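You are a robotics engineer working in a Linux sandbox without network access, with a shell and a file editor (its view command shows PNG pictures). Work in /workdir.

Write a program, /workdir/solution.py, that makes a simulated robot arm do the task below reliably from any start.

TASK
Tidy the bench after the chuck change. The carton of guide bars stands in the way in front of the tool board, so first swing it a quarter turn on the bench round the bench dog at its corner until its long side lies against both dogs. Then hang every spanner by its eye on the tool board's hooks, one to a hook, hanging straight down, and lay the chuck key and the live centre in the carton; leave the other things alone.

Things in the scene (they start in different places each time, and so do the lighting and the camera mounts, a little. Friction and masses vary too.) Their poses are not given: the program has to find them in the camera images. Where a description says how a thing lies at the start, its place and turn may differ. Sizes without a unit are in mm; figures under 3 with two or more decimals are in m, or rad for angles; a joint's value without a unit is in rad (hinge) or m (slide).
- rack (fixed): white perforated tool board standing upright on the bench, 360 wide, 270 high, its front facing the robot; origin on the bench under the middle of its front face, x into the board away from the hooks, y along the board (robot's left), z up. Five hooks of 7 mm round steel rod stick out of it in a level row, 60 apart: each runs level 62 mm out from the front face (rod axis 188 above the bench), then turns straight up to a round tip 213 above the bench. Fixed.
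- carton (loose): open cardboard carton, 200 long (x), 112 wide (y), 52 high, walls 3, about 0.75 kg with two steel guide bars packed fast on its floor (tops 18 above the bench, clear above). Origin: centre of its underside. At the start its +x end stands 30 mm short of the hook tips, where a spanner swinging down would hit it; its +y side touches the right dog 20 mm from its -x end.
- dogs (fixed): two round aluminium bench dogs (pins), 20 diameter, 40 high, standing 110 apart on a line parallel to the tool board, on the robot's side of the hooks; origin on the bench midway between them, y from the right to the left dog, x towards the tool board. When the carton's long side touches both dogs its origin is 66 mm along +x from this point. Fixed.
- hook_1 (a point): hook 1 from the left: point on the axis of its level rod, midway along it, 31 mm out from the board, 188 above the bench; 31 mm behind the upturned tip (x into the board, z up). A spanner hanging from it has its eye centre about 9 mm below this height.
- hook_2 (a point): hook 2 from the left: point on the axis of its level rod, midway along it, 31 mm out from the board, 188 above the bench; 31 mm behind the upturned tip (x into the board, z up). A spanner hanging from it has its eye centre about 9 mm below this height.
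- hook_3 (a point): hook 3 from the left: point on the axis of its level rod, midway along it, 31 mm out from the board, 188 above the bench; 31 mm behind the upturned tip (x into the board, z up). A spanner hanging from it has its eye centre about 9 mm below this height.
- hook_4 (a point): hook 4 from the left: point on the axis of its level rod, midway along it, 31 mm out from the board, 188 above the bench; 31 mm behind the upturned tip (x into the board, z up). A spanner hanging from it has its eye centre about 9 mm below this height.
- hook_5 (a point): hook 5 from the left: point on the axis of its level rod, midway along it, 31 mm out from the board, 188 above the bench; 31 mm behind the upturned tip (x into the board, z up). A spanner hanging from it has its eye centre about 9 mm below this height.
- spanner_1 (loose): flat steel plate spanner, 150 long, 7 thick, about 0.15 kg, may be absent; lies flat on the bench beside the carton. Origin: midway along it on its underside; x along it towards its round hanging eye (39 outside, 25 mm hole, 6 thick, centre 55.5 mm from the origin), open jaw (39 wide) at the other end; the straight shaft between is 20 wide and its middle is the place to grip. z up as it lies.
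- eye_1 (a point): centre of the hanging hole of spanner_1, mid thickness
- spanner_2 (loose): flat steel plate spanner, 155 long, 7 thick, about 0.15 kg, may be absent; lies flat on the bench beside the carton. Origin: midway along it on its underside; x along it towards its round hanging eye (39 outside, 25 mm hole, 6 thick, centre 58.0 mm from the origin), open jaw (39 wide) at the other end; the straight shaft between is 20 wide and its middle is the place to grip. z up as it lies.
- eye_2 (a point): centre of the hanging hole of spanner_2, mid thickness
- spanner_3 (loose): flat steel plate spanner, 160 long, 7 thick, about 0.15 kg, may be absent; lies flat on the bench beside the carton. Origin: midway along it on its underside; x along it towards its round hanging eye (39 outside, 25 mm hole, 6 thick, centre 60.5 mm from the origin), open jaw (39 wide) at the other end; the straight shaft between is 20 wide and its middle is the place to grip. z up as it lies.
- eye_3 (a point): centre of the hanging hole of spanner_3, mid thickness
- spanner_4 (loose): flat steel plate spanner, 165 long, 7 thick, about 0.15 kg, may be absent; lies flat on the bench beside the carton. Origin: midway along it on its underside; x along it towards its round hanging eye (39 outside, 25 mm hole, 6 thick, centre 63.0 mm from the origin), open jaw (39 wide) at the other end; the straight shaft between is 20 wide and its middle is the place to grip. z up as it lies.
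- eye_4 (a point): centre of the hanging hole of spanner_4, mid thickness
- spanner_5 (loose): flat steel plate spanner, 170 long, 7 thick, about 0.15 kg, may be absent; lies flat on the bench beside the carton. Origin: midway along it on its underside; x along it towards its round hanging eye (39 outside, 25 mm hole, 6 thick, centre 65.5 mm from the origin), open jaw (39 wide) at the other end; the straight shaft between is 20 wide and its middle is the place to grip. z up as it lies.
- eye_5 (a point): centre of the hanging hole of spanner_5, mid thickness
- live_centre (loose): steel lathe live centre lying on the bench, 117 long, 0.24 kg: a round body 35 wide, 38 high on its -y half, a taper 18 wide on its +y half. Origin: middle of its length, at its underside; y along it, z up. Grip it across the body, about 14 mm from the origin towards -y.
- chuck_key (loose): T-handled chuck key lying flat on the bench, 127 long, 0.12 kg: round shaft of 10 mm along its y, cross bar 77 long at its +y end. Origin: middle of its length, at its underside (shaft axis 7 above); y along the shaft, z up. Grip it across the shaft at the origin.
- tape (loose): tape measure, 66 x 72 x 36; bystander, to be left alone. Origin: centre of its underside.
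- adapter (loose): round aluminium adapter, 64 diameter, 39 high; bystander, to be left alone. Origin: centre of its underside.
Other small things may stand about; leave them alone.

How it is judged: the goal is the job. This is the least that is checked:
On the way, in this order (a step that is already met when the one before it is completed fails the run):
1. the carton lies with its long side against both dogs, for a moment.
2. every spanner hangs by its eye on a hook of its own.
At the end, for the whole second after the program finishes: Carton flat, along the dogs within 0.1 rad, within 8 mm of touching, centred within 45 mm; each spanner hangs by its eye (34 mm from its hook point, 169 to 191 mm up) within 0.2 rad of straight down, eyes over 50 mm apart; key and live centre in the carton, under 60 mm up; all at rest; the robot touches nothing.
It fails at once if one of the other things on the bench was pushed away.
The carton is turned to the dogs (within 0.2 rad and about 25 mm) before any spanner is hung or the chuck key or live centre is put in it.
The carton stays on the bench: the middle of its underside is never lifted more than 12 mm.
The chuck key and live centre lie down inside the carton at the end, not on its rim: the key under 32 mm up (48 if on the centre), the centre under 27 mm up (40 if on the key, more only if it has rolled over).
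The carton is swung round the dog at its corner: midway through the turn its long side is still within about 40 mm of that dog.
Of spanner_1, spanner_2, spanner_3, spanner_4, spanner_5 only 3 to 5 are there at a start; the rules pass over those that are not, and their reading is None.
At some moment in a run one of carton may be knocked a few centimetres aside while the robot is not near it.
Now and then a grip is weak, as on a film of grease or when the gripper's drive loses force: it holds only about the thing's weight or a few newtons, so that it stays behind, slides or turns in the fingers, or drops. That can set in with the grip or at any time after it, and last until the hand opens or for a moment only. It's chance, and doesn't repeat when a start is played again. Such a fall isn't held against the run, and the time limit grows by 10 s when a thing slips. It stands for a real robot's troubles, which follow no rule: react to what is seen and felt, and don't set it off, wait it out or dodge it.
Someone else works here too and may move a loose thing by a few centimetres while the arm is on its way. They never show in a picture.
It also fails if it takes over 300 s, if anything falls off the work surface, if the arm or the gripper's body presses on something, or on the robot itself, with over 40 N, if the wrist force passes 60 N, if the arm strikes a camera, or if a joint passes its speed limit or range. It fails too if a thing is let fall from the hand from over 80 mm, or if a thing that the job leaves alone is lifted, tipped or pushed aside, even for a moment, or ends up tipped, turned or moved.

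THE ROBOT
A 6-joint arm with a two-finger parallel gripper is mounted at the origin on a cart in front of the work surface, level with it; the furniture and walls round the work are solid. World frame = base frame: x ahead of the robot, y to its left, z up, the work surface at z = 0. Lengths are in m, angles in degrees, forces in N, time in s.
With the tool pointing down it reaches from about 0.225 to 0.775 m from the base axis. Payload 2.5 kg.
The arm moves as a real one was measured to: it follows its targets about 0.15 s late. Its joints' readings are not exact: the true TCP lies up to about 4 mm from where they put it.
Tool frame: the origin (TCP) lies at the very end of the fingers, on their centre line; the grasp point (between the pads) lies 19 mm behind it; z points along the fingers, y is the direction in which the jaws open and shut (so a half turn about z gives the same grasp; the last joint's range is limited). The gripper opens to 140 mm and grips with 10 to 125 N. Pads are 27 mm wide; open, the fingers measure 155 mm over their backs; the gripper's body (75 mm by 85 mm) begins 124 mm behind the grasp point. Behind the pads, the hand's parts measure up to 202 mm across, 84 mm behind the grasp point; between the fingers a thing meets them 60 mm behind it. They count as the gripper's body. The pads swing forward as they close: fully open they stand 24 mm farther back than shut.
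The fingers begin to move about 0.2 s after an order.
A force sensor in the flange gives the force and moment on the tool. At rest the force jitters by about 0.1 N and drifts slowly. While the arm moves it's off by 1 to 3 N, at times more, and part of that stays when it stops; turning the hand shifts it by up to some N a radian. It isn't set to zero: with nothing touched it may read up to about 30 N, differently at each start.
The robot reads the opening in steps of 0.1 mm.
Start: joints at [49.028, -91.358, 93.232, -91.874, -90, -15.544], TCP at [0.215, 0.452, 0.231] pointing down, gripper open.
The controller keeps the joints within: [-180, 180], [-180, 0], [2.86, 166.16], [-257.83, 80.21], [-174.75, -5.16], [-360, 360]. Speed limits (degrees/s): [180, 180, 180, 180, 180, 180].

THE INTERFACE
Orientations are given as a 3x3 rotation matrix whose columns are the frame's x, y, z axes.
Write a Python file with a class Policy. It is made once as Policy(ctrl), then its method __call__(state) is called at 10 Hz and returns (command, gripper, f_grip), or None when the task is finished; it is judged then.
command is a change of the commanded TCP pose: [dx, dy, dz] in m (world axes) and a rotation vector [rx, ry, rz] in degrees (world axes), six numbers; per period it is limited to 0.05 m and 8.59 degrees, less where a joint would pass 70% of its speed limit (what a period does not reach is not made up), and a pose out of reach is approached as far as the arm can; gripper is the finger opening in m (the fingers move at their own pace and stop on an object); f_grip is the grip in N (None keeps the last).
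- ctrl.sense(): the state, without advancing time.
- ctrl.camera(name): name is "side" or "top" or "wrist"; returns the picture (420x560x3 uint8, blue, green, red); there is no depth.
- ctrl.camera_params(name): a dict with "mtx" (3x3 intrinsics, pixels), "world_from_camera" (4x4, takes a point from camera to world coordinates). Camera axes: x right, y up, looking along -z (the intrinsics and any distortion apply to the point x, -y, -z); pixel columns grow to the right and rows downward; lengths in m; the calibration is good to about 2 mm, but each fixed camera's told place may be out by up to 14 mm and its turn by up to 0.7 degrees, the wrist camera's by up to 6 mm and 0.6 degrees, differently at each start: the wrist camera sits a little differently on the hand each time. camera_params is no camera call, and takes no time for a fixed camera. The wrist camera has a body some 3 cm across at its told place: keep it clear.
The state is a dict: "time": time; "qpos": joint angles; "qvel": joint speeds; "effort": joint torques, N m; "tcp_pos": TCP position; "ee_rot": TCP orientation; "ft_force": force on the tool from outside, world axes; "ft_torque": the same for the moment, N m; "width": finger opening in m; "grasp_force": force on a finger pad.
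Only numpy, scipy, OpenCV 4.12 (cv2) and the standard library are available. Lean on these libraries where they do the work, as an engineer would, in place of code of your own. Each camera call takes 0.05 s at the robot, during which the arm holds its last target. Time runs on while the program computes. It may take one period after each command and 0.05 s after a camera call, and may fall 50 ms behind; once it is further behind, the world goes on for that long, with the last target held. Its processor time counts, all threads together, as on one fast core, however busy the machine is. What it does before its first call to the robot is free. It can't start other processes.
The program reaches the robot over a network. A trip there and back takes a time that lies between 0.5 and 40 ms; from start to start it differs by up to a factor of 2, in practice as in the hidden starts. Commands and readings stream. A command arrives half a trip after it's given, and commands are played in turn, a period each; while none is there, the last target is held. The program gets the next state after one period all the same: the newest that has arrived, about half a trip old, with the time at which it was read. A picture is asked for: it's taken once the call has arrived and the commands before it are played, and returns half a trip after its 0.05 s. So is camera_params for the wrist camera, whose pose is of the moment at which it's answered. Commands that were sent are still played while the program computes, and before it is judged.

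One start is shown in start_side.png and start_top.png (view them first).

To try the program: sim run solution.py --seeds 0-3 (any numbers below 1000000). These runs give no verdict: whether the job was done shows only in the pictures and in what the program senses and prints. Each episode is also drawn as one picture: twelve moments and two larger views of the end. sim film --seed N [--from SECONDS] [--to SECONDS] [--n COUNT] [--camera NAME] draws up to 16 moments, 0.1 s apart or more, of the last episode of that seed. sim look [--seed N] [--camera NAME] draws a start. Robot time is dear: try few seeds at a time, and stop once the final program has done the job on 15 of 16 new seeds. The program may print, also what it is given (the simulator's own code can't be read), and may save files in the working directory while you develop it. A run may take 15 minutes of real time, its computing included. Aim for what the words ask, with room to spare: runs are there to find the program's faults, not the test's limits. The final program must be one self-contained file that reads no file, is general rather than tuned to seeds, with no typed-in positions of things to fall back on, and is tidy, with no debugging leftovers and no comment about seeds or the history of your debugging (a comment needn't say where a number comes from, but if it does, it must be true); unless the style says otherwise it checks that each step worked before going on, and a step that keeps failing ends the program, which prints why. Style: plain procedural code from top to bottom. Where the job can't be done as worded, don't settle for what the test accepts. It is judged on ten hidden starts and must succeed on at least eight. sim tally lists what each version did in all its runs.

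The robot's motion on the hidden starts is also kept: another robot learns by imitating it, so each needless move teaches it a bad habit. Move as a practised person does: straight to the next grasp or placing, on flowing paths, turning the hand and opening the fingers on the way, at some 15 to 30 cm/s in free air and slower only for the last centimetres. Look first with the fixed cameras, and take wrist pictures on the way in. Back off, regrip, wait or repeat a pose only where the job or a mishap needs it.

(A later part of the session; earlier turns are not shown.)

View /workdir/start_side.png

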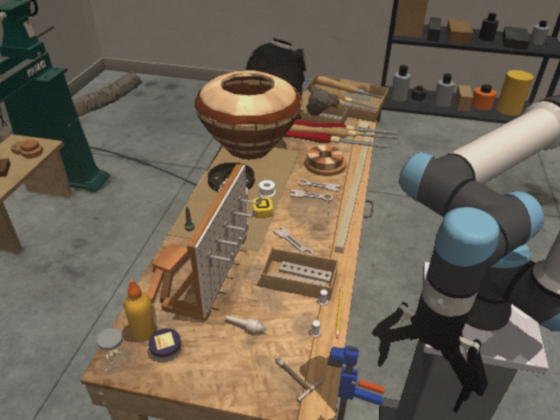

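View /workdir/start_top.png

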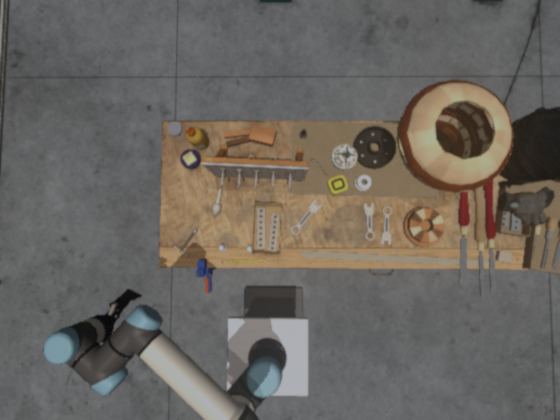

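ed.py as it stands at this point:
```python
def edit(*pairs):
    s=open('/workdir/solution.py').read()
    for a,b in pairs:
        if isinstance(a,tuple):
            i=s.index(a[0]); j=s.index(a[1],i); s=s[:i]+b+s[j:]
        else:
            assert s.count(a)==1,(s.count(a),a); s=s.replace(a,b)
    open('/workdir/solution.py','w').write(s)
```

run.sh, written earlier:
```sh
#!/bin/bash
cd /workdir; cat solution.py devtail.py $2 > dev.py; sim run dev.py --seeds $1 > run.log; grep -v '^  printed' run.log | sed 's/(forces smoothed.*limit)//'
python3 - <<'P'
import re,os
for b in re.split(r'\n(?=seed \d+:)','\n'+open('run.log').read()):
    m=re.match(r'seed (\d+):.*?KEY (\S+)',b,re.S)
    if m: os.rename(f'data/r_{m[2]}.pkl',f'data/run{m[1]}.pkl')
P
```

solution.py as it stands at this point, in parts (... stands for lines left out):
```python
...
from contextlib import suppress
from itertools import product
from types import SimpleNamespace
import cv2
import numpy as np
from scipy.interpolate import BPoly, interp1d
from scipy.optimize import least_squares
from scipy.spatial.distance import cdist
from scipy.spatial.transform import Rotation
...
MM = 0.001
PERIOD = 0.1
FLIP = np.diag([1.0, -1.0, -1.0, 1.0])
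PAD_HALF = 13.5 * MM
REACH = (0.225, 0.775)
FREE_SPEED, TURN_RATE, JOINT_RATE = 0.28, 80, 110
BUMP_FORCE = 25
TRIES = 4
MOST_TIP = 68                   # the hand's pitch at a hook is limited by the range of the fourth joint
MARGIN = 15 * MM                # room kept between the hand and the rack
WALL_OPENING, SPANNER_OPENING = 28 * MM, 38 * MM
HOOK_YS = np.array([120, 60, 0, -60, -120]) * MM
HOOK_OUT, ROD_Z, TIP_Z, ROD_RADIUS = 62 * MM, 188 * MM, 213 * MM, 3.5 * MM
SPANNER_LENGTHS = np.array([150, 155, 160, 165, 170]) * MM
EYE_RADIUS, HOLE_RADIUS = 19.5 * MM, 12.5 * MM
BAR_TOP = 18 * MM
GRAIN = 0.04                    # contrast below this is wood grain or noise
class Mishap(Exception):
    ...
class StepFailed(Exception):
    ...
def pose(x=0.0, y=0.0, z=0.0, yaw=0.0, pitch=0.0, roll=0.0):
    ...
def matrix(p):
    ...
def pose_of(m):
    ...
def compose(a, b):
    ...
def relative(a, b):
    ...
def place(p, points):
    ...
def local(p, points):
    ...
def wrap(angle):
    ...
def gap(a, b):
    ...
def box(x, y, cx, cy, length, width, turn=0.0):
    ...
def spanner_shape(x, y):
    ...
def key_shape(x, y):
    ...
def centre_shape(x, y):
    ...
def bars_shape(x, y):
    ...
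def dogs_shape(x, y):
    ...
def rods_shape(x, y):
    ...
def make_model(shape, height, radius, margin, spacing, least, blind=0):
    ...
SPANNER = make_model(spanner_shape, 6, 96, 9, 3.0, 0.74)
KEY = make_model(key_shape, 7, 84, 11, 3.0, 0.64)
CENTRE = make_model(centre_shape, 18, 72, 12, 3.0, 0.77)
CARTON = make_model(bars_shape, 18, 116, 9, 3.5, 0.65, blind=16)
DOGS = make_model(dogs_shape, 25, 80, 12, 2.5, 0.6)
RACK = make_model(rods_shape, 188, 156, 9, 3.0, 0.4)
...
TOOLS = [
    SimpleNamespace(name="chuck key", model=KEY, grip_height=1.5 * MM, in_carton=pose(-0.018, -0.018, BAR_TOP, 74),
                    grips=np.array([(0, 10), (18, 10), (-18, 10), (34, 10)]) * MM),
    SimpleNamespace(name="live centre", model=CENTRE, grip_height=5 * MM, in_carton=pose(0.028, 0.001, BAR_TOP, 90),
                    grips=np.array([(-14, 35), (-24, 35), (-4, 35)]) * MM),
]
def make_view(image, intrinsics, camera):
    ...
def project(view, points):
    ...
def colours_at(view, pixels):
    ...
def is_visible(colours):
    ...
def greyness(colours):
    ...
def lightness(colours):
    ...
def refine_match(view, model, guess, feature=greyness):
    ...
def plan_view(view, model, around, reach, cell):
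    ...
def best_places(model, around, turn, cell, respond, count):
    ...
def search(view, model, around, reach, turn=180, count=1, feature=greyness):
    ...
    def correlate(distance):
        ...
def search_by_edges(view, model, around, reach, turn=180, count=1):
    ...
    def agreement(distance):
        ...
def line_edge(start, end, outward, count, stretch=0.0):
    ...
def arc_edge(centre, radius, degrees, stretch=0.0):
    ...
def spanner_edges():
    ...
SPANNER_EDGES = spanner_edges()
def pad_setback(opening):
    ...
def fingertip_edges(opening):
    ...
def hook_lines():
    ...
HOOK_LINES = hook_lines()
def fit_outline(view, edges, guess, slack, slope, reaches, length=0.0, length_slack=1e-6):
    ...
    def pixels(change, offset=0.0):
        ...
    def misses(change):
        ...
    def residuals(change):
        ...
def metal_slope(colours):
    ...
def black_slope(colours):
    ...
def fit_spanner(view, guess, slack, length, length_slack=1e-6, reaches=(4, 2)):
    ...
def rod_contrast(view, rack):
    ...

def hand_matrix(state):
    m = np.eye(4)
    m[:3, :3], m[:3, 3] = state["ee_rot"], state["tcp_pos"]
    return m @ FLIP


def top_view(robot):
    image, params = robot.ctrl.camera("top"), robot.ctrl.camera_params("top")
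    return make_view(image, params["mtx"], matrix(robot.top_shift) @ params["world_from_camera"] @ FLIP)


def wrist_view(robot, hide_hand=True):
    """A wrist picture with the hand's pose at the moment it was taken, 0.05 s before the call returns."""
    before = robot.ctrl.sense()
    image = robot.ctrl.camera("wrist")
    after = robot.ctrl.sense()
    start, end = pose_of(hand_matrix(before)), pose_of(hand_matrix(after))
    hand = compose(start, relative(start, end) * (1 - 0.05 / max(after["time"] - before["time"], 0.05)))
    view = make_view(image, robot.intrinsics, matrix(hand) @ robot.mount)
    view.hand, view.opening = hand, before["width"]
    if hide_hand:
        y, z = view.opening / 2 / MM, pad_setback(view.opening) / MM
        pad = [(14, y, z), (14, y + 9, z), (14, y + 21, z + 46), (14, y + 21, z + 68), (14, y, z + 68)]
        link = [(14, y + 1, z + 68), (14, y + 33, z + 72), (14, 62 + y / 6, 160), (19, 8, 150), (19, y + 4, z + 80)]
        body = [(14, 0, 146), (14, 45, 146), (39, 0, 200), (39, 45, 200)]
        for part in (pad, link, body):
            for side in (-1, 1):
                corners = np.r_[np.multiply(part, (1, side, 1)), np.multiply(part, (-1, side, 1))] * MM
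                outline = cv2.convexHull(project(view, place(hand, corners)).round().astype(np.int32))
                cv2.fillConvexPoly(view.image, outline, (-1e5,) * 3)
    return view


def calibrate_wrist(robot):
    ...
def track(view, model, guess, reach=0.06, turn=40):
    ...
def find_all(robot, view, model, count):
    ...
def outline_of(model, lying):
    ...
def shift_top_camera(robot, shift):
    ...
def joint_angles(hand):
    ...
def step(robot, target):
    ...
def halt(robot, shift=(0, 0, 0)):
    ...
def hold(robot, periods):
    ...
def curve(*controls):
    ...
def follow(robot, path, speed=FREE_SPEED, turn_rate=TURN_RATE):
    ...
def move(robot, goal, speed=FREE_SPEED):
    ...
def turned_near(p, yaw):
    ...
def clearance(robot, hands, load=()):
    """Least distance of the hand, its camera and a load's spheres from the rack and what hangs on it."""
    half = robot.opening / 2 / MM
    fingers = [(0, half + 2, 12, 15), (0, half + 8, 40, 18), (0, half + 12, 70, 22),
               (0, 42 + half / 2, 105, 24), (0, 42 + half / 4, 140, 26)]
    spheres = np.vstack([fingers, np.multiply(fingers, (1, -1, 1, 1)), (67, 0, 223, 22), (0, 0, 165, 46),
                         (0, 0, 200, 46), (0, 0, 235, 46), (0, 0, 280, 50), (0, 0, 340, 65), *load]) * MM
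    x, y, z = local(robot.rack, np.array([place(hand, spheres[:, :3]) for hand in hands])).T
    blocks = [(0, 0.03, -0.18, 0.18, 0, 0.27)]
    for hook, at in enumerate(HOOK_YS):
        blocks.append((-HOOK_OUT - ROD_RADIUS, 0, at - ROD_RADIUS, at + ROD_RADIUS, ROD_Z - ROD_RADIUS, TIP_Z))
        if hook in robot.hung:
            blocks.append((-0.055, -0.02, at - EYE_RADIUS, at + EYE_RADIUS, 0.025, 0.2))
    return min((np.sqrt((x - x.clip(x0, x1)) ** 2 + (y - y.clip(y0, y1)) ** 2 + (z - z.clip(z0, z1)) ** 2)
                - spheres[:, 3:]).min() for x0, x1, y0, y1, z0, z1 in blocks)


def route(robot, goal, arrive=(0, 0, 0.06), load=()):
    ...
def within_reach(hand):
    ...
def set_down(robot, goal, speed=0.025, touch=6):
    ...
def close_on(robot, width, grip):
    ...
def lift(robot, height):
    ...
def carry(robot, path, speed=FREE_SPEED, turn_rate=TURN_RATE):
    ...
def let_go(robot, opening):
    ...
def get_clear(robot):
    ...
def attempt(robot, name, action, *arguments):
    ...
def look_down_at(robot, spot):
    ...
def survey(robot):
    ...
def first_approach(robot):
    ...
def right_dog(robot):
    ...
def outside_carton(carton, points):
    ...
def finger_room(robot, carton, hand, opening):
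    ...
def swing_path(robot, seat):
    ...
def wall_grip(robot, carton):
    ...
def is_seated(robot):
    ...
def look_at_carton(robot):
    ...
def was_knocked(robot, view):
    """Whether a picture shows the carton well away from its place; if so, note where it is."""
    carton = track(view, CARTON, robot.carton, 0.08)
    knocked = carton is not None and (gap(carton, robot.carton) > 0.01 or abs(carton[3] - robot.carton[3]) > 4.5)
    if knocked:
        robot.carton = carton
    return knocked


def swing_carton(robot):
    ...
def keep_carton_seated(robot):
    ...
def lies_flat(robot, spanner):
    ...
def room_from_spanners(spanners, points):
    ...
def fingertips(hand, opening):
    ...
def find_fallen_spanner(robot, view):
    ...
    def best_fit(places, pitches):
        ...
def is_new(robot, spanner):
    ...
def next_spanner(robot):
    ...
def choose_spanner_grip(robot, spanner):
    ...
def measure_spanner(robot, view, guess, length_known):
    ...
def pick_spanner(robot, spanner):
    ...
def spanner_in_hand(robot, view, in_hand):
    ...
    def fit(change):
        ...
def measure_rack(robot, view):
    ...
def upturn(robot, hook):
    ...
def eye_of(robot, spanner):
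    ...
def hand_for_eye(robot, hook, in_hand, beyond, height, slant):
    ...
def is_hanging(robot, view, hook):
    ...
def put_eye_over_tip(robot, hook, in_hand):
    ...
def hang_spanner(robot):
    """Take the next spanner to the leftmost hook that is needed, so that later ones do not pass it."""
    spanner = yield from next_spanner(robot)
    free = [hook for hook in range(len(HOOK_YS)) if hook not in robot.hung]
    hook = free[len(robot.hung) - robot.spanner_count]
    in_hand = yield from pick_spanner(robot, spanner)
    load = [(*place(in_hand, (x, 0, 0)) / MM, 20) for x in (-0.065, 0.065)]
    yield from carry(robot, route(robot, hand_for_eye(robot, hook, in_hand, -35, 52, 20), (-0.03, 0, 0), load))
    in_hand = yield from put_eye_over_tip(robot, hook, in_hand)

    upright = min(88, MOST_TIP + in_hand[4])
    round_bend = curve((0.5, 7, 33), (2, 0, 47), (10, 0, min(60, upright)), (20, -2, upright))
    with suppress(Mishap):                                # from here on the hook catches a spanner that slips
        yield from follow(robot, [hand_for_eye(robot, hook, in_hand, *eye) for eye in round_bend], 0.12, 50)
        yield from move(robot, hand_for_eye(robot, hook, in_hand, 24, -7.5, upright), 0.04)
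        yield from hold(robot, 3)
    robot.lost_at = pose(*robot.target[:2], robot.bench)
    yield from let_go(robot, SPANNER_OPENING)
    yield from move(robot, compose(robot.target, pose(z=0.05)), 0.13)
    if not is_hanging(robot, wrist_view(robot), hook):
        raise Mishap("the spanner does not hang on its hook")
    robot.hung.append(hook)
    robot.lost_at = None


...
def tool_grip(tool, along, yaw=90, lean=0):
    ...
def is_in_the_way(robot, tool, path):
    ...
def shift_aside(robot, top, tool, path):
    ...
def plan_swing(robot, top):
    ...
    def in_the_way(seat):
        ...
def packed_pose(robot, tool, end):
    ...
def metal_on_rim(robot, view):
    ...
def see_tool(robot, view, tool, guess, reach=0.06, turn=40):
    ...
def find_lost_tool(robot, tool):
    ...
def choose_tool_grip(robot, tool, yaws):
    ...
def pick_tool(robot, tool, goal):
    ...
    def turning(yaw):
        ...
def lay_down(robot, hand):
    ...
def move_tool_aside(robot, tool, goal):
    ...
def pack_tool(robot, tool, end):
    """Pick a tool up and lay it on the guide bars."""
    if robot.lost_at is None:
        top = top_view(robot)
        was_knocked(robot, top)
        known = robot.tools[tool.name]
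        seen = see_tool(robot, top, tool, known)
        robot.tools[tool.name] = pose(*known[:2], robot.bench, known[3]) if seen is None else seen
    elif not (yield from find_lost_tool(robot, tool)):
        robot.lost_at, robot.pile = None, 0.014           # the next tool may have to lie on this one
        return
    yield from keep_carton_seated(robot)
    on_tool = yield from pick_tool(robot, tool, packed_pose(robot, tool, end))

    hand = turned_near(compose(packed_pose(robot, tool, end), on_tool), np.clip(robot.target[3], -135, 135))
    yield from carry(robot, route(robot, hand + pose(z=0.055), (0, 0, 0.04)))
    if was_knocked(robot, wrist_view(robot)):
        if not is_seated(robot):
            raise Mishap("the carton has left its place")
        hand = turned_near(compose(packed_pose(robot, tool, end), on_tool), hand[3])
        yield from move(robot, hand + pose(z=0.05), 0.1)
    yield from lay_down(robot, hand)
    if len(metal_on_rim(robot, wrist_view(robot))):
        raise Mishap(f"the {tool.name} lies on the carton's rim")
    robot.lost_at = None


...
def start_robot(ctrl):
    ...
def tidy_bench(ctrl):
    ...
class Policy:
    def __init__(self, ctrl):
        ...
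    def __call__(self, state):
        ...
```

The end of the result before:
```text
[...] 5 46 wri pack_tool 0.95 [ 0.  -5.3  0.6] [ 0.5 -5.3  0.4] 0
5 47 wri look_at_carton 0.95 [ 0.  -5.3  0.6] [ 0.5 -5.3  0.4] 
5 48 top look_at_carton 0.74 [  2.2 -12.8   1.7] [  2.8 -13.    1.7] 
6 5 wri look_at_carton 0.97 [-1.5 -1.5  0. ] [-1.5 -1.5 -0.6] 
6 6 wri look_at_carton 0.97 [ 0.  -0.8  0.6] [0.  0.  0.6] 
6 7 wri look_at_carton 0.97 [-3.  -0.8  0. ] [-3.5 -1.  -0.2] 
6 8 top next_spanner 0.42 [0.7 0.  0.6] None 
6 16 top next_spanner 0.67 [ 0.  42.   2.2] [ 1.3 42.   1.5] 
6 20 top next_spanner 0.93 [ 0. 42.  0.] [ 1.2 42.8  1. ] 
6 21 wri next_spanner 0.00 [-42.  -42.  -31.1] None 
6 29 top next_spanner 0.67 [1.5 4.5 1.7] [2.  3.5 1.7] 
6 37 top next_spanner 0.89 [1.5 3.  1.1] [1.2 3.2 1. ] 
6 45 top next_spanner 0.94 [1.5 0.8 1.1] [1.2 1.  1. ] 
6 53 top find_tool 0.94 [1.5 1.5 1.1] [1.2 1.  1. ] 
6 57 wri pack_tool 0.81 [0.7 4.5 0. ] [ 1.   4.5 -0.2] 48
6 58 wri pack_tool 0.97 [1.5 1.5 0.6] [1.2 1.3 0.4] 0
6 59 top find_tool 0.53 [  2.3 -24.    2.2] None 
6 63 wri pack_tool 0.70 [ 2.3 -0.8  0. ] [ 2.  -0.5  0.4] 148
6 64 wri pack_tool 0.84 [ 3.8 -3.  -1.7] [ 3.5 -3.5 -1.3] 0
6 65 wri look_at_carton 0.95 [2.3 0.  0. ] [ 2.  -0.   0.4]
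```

```bash
cd /workdir; python3 - <<'E'
from ed import edit
edit((("def top_view","def wrist_view"),'''def hand_spheres(opening):
    """Spheres (x, y, z, radius) round the fingers, the camera, the gripper's body and the wrist."""
    half = opening / 2 / MM
    finger = [(0, half + 2, 12, 15), (0, half + 8, 40, 18), (0, half + 12, 70, 22),
              (0, 42 + half / 2, 105, 24), (0, 42 + half / 4, 140, 26)]
    return np.vstack([finger, np.multiply(finger, (1, -1, 1, 1)), (67, 0, 223, 22), (0, 0, 165, 46),
                      (0, 0, 200, 46), (0, 0, 235, 46), (0, 0, 280, 50), (0, 0, 340, 65)]) * MM


def hide(view, frame, spheres):
    """Blank out what spheres, given in a frame, cover in a picture."""
    centres = place(frame, spheres[:, :3])
    radii = spheres[:, 3] * view.intrinsics[0, 0] / np.linalg.norm(centres - view.camera[:3, 3], axis=1)
    for pixel, radius in zip(project(view, centres).round().astype(int), radii):
        cv2.circle(view.image, pixel.tolist(), int(radius) + 1, HIDDEN, cv2.FILLED)


def top_view(robot):
    image, params = robot.ctrl.camera("top"), robot.ctrl.camera_params("top")
    view = make_view(image, params["mtx"], matrix(robot.top_shift) @ params["world_from_camera"] @ FLIP)
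    hide(view, pose_of(hand_matrix(robot.state)), hand_spheres(robot.state["width"]))
    return view


'''),
("(-1e5,) * 3)","HIDDEN)"),("GRAIN = ","HIDDEN = (-1e5,) * 3            # colour of the parts of a picture that are not to be used\nGRAIN = "),
(("    half = robot.opening / 2 / MM\n    fingers","    x, y, z = local(robot.rack"),"    spheres = np.vstack([hand_spheres(robot.opening), *load])\n"),
("(*place(in_hand, (x, 0, 0)) / MM, 20)","(*place(in_hand, (x, 0, 0)), EYE_RADIUS)"),
(("    knocked = carton is not None","    if knocked:"),"""    knocked = (carton is not None and refine_match(view, CARTON, carton)[0] > 0.78
               and (gap(carton, robot.carton) > 0.01 or abs(carton[3] - robot.carton[3]) > 4.5))
"""),
("    if was_knocked(robot, wrist_view(robot)):\n","""    view, metal = wrist_view(robot), tool.model.points[tool.model.distance < 0]
    hide(view, compose(view.hand, relative(on_tool, pose())), np.c_[metal, np.full(len(metal), 4 * MM)])
    if was_knocked(robot, view):
"""))
E
cat > inj.py <<'E'
_I=dict(n=0,left=0,done=False,prev=False)
def _inject(names,st,r):
    R=_R[0]; held=bool(R.held_width) and WHAT in names
    if held and not _I['prev']: _I['n']+=1
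    _I['prev']=held
    if held and not _I['done'] and _I['n']==NTH and WHEN(names,st['tcp_pos'],R):
        _I.update(done=True,left=2); print('INJECT',st['time'],st['tcp_pos']*1e3)
    if _I['left']:
        _I['left']-=1; return r[0],R.held_width*2+.008,r[2]
    return r
E
mk(){ cat inj.py > $1; echo "WHAT,NTH,WHEN='$2',$3,lambda n,p,R:$4" >> $1; }
mk i1.py hang_spanner 1 "p[2]>.15"; mk i2.py hang_spanner 1 "'put_eye_over_tip' in n and p[0]>R.rack[0]-.15"; mk i3.py pack_tool 1 "outside_carton(R.carton,p)<.03 and p[2]>.08"
./run.sh 7 i1.py; ./run.sh 9 i2.py; ./run.sh 13 i3.py
```

```text
seed 7: ran (18.31 s, 1.03 s of it while the program computed)
  peaks : {'wrist_N': 21.07, 'joint_speed': 0.29}; upsets: ['carton knocked at 14.6 s']
    INJECT 14.0167 [ 537.3 -114.5  158.8]
    14.5 s, hanging a spanner: it slipped out of the fingers
    Stopped at 16.6 s: a spanner lies where the hand cannot get at it
    KEY 0.495107 hung []
seed 7 drawn, picture: /workdir/pics/film_38_7.png
1 run
seed 9: ran (78.27 s, 12.37 s of it while the program computed)
  peaks : {'wrist_N': 13.99, 'joint_speed': 0.61}; upsets: ['spanner_1 was moved 22 mm at 17.4 s', 'carton knocked at 49.1 s']
    INJECT 20.9167 [574.7  56.6 215.4]
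    21.5 s, hanging a spanner: it slipped out of the fingers
    27.4 s, hanging a spanner: the wrist camera does not see the spanner
    35.9 s, hanging a spanner: the wrist camera does not see the spanner
    74.0 s, hanging a spanner: a spanner is missing
    74.8 s, hanging a spanner: a spanner is missing
    75.4 s, hanging a spanner: a spanner is missing
    76.1 s, hanging a spanner: a spanner is missing
    Stopped at 76.8 s: hanging a spanner failed 4 times, last because a spanner is missing
    KEY 0.479227 hung [1, 2, 3]
seed 9 drawn, picture: /workdir/pics/film_39_9.png
1 run
seed 13: ran (86.58 s, 1.7 s of it while the program computed)
  peaks : {'wrist_N': 18.07, 'joint_speed': 0.61}; upsets: ['spanner_1 was moved 32 mm at 21.6 s', 'carton knocked at 60.7 s']
    63.3 s: the carton has been knocked aside
    Stopped at 84.8 s: the carton is not seen
    KEY 0.500203 hung [0, 1, 2, 3, 4]
seed 13 drawn, picture: /workdir/pics/film_40_13.png
1 run
```

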